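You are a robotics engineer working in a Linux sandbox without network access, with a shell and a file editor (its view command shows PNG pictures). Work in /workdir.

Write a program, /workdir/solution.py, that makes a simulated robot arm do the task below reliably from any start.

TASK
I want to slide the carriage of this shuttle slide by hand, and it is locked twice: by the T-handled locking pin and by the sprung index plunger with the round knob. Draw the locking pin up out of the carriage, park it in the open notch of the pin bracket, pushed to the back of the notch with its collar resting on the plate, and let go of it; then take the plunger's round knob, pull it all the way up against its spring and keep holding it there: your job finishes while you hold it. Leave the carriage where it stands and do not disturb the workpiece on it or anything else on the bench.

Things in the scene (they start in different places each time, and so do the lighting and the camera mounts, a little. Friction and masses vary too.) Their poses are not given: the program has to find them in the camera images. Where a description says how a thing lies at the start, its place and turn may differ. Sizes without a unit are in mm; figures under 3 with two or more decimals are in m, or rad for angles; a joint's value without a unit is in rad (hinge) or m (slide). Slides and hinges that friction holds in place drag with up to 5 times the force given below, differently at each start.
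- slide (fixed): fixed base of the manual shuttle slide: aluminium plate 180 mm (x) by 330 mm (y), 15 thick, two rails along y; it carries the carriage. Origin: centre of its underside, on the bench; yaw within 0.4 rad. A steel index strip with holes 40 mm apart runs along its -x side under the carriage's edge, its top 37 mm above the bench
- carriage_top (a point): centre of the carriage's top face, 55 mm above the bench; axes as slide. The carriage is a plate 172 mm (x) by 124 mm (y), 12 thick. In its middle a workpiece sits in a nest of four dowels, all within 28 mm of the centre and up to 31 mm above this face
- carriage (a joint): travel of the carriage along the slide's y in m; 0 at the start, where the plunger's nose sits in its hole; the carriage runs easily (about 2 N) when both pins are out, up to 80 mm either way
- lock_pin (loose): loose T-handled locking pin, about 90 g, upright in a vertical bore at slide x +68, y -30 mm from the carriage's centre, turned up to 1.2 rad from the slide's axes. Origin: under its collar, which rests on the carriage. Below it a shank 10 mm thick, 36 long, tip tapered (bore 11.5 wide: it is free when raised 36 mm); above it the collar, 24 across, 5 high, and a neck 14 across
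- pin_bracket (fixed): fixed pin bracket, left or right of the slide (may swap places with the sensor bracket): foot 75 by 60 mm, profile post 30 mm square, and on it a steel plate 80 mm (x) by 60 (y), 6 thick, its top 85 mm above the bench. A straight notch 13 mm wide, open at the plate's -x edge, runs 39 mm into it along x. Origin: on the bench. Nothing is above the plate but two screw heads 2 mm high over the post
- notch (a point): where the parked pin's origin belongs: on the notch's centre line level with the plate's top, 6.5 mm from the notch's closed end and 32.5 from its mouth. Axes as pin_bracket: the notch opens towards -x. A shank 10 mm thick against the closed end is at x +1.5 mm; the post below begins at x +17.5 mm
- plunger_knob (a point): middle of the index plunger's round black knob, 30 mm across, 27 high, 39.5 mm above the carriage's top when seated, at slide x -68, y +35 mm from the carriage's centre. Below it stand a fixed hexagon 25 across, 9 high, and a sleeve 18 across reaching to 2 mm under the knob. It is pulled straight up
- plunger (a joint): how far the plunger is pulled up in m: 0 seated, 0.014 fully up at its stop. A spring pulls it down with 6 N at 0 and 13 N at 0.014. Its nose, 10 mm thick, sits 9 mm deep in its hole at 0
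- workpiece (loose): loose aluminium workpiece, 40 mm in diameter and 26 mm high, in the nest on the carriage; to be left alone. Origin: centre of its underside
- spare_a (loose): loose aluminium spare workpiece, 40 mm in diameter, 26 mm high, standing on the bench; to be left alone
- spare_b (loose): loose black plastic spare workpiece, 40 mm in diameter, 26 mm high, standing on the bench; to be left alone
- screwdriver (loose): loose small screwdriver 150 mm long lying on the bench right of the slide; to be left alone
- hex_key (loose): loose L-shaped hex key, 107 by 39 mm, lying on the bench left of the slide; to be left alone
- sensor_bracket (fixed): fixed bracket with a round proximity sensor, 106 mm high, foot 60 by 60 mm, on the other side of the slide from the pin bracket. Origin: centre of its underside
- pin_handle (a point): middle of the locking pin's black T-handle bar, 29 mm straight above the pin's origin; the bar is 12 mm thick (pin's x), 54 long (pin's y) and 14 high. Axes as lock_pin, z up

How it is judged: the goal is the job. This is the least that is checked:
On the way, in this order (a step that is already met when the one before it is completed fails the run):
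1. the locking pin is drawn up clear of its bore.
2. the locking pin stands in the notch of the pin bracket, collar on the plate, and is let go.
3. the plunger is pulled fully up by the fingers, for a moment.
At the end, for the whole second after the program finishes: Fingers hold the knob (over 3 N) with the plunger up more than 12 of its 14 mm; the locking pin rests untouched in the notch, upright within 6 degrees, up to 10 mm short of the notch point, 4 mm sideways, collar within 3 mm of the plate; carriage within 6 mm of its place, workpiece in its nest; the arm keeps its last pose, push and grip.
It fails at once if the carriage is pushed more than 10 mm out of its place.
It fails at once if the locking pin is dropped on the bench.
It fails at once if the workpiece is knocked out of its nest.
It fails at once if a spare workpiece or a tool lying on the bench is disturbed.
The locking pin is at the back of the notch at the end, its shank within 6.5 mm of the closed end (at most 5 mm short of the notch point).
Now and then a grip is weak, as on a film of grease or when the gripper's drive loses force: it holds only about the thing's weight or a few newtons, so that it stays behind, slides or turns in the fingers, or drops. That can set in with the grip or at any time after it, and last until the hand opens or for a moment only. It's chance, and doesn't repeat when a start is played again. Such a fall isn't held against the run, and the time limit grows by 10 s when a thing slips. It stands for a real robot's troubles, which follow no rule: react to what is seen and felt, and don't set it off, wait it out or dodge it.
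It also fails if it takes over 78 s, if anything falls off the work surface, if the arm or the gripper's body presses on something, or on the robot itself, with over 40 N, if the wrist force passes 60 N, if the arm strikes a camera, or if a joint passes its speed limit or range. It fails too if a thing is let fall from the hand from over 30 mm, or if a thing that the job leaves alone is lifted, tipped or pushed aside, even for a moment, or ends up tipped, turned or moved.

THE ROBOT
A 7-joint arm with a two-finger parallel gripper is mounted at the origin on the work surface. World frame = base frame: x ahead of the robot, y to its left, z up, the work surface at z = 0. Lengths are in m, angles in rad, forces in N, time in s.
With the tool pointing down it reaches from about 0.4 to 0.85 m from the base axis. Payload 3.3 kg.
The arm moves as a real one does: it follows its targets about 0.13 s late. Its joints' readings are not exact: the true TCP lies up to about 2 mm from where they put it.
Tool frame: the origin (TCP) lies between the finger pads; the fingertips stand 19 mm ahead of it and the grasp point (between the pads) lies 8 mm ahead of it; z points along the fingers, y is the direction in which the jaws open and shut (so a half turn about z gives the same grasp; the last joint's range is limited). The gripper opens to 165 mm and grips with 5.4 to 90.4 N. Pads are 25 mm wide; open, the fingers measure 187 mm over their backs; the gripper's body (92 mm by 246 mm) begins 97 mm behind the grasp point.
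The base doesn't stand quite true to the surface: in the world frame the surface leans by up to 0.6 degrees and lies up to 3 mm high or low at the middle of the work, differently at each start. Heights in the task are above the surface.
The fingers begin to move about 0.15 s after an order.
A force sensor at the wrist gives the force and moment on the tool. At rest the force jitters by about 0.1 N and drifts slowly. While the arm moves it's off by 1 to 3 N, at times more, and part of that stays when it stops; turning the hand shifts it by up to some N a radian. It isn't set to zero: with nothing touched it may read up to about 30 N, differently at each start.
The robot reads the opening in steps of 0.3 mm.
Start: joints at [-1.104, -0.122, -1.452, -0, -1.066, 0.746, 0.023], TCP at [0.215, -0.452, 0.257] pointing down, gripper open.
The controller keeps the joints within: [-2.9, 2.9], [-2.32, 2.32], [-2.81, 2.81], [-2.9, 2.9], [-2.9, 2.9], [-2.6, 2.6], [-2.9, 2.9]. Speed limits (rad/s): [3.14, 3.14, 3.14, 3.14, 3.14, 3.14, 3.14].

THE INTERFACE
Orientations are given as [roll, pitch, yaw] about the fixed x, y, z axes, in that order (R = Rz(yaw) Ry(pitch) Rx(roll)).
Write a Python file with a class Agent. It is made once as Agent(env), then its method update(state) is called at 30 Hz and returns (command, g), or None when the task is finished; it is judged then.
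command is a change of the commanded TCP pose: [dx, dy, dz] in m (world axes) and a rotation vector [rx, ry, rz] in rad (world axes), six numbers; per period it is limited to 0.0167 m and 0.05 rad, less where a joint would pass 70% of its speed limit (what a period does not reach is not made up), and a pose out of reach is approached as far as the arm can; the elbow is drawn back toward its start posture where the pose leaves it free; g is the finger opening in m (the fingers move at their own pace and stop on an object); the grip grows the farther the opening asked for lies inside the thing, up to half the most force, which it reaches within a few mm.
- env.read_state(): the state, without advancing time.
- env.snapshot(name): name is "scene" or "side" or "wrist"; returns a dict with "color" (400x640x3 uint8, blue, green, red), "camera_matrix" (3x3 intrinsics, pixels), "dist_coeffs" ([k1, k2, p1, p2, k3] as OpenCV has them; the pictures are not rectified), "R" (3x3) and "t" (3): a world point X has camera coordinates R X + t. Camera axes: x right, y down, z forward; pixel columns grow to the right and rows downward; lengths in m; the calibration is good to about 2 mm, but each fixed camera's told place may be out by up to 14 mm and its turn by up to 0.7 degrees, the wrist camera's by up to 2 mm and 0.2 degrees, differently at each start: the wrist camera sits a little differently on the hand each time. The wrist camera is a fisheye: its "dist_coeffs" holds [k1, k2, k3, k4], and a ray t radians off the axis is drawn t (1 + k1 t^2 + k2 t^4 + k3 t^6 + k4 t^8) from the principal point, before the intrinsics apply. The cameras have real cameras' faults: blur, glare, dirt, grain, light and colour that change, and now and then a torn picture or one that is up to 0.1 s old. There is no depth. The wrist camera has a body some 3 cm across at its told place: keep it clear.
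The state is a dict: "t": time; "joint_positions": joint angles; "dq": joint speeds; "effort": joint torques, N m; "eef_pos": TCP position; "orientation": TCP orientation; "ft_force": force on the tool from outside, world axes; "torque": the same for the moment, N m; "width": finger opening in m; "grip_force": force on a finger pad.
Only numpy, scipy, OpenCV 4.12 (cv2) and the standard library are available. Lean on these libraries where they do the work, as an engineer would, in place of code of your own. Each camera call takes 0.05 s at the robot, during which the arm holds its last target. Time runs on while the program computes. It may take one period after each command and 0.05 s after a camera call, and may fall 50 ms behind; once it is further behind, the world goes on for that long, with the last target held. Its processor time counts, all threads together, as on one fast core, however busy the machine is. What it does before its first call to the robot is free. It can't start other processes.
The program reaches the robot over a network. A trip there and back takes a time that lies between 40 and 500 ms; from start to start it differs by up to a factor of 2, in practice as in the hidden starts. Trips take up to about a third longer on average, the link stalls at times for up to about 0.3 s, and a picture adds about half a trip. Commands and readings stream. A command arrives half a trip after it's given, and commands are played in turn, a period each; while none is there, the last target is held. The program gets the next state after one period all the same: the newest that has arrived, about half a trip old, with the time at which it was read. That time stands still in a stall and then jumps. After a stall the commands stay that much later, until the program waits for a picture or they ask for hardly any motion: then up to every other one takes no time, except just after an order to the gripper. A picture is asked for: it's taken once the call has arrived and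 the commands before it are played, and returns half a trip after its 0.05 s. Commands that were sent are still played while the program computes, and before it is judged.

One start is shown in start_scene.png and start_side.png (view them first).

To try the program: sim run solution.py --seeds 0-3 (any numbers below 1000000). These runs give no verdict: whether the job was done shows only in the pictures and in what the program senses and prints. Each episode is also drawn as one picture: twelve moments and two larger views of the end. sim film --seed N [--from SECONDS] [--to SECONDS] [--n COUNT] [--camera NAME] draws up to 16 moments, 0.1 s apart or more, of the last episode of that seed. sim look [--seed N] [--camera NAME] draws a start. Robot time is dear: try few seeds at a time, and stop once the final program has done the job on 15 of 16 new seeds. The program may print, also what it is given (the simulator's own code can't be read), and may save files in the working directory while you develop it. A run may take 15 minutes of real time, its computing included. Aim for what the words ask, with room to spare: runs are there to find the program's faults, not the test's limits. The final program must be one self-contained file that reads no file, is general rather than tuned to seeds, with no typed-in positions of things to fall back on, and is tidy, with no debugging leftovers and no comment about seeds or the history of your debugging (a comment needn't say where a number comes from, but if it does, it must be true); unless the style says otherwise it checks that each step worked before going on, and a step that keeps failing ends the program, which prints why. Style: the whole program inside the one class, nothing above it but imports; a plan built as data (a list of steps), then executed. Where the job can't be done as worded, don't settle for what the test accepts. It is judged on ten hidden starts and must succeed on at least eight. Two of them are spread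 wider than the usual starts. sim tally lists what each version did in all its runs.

View /workdir/start_scene.png

View /workdir/start_side.png

```bash
cd /workdir; ls -la; sim --help; nproc; python3 -V
```

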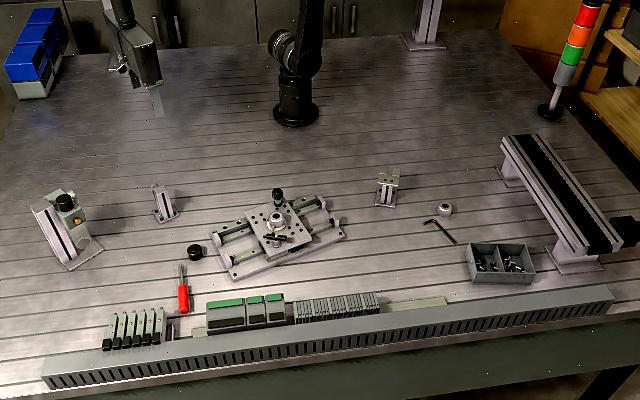

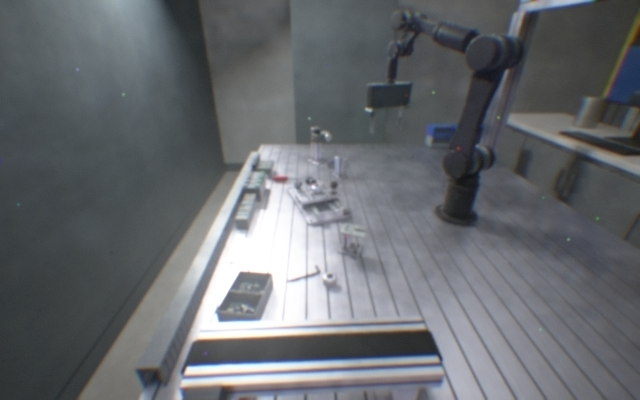

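```text
total 688
drwxr-xr-x  3 agent agent   4096 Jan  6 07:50 .
drwxr-xr-x 23 root  root    4096 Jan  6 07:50 ..
drwxr-xr-x  2 agent agent   4096 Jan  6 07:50 pics
-rw-r--r--  1 agent agent 382448 Jan  1  1970 start_scene.png
-rw-r--r--  1 agent agent 303602 Jan  1  1970 start_side.png
usage: sim [-h] {run,look,film,tally} ...

positional arguments:
  {run,look,film,tally}

options:
  -h, --help            show this help message and exit
4
Python 3.13.15
```

```bash
cd /workdir; for c in run look film tally; do sim $c --help; done; sim look --seed 1 --camera wrist; ls pics; python3 -c "import scipy,cv2,numpy;print(scipy.__version__,cv2.__version__,numpy.__version__)"
```

```text
usage: sim run [-h] [--seeds SEEDS] [--film] program

positional arguments:
  program

options:
  -h, --help     show this help message and exit
  --seeds SEEDS
  --film
usage: sim look [-h] [--seed SEED] [--camera CAMERA]

options:
  -h, --help       show this help message and exit
  --seed SEED
  --camera CAMERA
usage: sim film [-h] [--seed SEED] [--from START] [--to STOP] [--n N]
                [--camera CAMERA]

options:
  -h, --help       show this help message and exit
  --seed SEED
  --from START
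  --to STOP
  --n N
  --camera CAMERA
usage: sim tally [-h] [program]

positional arguments:
  program

options:
  -h, --help  show this help message and exit
picture: /workdir/pics/look_1.png
look_1.png
1.16.1 4.12.0 2.3.5
```

View /workdir/pics/look_1.png

```bash
cd /workdir; for s in 2 3 4 5 6 7; do sim look --seed $s --camera scene; done; python3 -c "
import cv2,numpy as np
I=[cv2.imread(f'pics/look_{s}.png') for s in range(2,8)]
print(I[0].shape)
cv2.imwrite('m.png',np.vstack([np.hstack(I[i:i+2]) for i in (0,2,4)]))"
```

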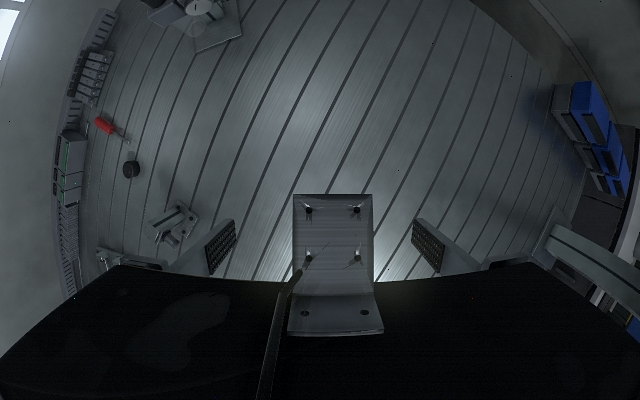

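```text
picture: /workdir/pics/look_2.png
picture: /workdir/pics/look_3.png
picture: /workdir/pics/look_4.png
picture: /workdir/pics/look_5.png
picture: /workdir/pics/look_6.png
picture: /workdir/pics/look_7.png
(400, 640, 3)
```

View /workdir/m.png

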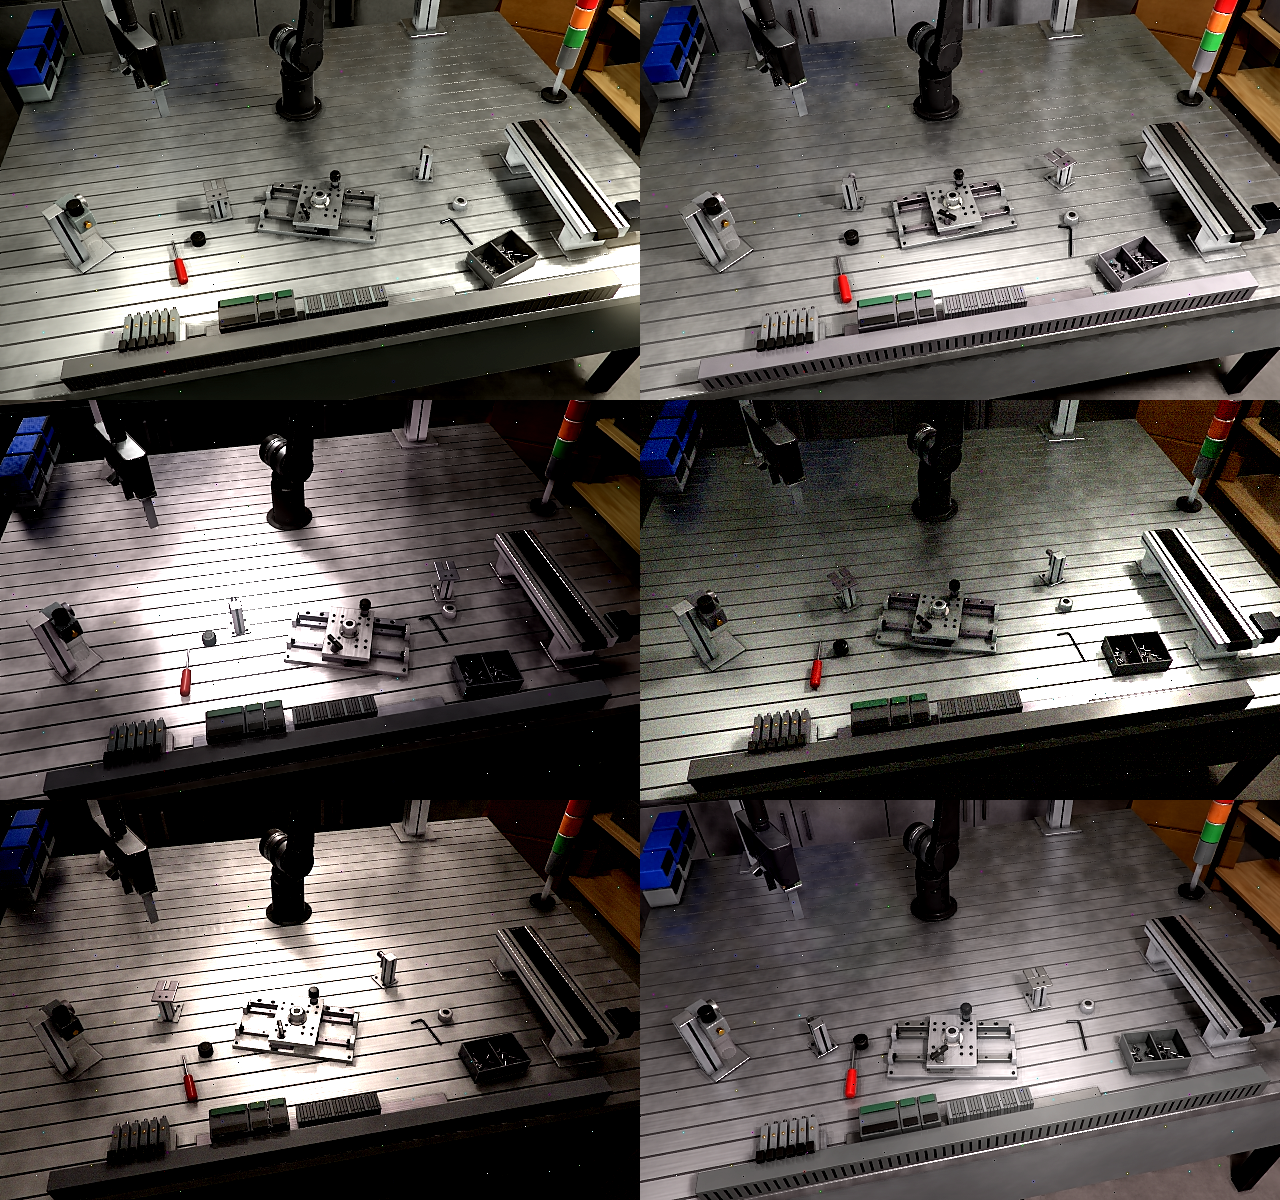

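```bash
cd /workdir; mkdir -p data dev; cat > dev/p0.py <<'E'
import numpy as np, pickle
from scipy.spatial.transform import Rotation as Ro
class Agent:
    def __init__(s,env):
        s.env=env
    def update(s,st):
        np.set_printoptions(precision=4,suppress=True)
        print(st)
        d={'st':st}
        for n in('scene','side','wrist'):
            c=s.env.snapshot(n); d[n]=c
            print(n,{k:v for k,v in c.items() if k!='color'}, -np.array(c['R']).T@c['t'], s.env.read_state()['t'])
        Rt=Ro.from_euler('xyz',st['orientation']).as_matrix()
        print(Rt, Rt.T@np.array(c['R']).T, Rt.T@(-np.array(c['R']).T@c['t']-st['eef_pos']))
        pickle.dump(d,open('data/p0.pkl','wb'))
        return None
E
time sim run dev/p0.py --seeds 1
```

```text
seed 1: ran (2.03 s)
  peaks (forces smoothed over 0.04 s; joint_speed as a share of its limit): {'wrist_N': 0.01, 'joint_speed': 0.0}
  printed:
    {'t': 0.0, 'joint_positions': array([-1.1037, -0.1201, -1.452 ,  0.0017, -1.0671,  0.745 ,  0.0244]), 'dq': array([-0.0023, -0.0001,  0.0034,  0.0025,  0.0021,  0.0024,  0.0014]), 'effort': array([  1.9194, -22.3392,  30.8675,  -1.0497,   2.5154,   0.0716,
             0.0162]), 'eef_pos': array([ 0.2153, -0.451 ,  0.2562]), 'orientation': array([ 3.14  , -0.0024,  2.0139]), 'ft_force': array([  1.9407, -11.9617,  -5.4791]), 'torque': array([-0.1444, -0.0383,  0.0038]), 'grip_force': 0.0, 'width': 0.165222}
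    scene {'camera_matrix': array([[513.8889,   0.    , 319.5   ],
           [  0.    , 513.8889, 199.5   ],
           [  0.    ,   0.    ,   1.    ]]), 'dist_coeffs': array([0., 0., 0., 0., 0.]), 'R': array([[ 0.1987,  0.98  ,  0.0088],
           [ 0.6917, -0.1338, -0.7097],
           [-0.6943,  0.1471, -0.7045]]), 't': array([-0.1174, -0.3186,  1.8334])} [ 1.5167 -0.1973  1.0665] 0.175
    side {'camera_matrix': array([[290.2444,   0.    , 327.5444],
           [  0.    , 290.2444, 199.1   ],
           [  0.    ,   0.    ,   1.    ]]), 'dist_coeffs': array([0., 0., 0., 0., 0.]), 'R': array([[-0.9954,  0.0958, -0.0091],
           [ 0.0503,  0.4376, -0.8977],
           [-0.082 , -0.894 , -0.4404]]), 't': array([0.5337, 0.0458, 1.2312])} [0.6299 1.0296 0.5882] 0.425
    wrist {'camera_matrix': array([[247.032,   0.   , 319.044],
           [  0.   , 247.128, 201.428],
           [  0.   ,   0.   ,   1.   ]]), 'dist_coeffs': array([-0.0224,  0.0043, -0.0032,  0.0003]), 'R': array([[-0.9034, -0.4288, -0.0018],
           [-0.4162,  0.8759,  0.2441],
           [-0.1031,  0.2213, -0.9698]]), 't': array([0.0086, 0.4539, 0.5744])} [ 0.2559 -0.5209  0.4463] 0.6667
    [[-0.4287  0.9034  0.0004]
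     [ 0.9034  0.4287  0.0029]
     [ 0.0024  0.0016 -1.    ]] [[-0.      0.9704  0.2417]
     [-1.     -0.0001  0.0002]
     [ 0.0002 -0.2417  0.9704]] [-0.0801  0.007  -0.1902]
1 run

real	0m6.845s
user	0m0.047s
sys	0m0.004s
```

```bash
cd /workdir; cat > dev/bp.py <<'E'
import pickle,numpy as np,cv2
d=pickle.load(open('data/p0.pkl','rb'));c=d['scene']
def bp(u,v,z):
    r=c['R'].T@np.linalg.inv(c['camera_matrix'])@[u,v,1];o=-c['R'].T@c['t'];return (o+r*(z-o[2])/r[2]).round(3)
for n,p in dict(s2=(320,200,.08),s3=(314,200,.08),s4=(349,224,.08),s5=(299,206,.08),s6=(297,212,.08),s7=(313,232,.08),b2=(215,188,.085),b3=(418,156,.085),b4=(446,170,.085),b5=(203,178,.085),b6=(166,190,.085),b7=(396,175,.085),k=(72,203,.12)).items():print(n,bp(*p))
cv2.imwrite('m.png',cv2.resize(c['color'][120:300,140:500],None,fx=4,fy=4,interpolation=cv2.INTER_CUBIC))
E
python3 dev/bp.py
```

View /workdir/m.png

```text
s2 [0.547 0.01  0.08 ]
s3 [ 0.543 -0.006  0.08 ]
s4 [0.648 0.066 0.08 ]
s5 [ 0.558 -0.05   0.08 ]
s6 [ 0.579 -0.059  0.08 ]
s7 [ 0.657 -0.031  0.08 ]
b2 [ 0.45  -0.267  0.085]
b3 [0.425 0.332 0.085]
b4 [0.5   0.39  0.085]
b5 [ 0.402 -0.298  0.085]
b6 [ 0.433 -0.4    0.085]
b7 [0.494 0.242 0.085]
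k [ 0.475 -0.629  0.12 ]
```

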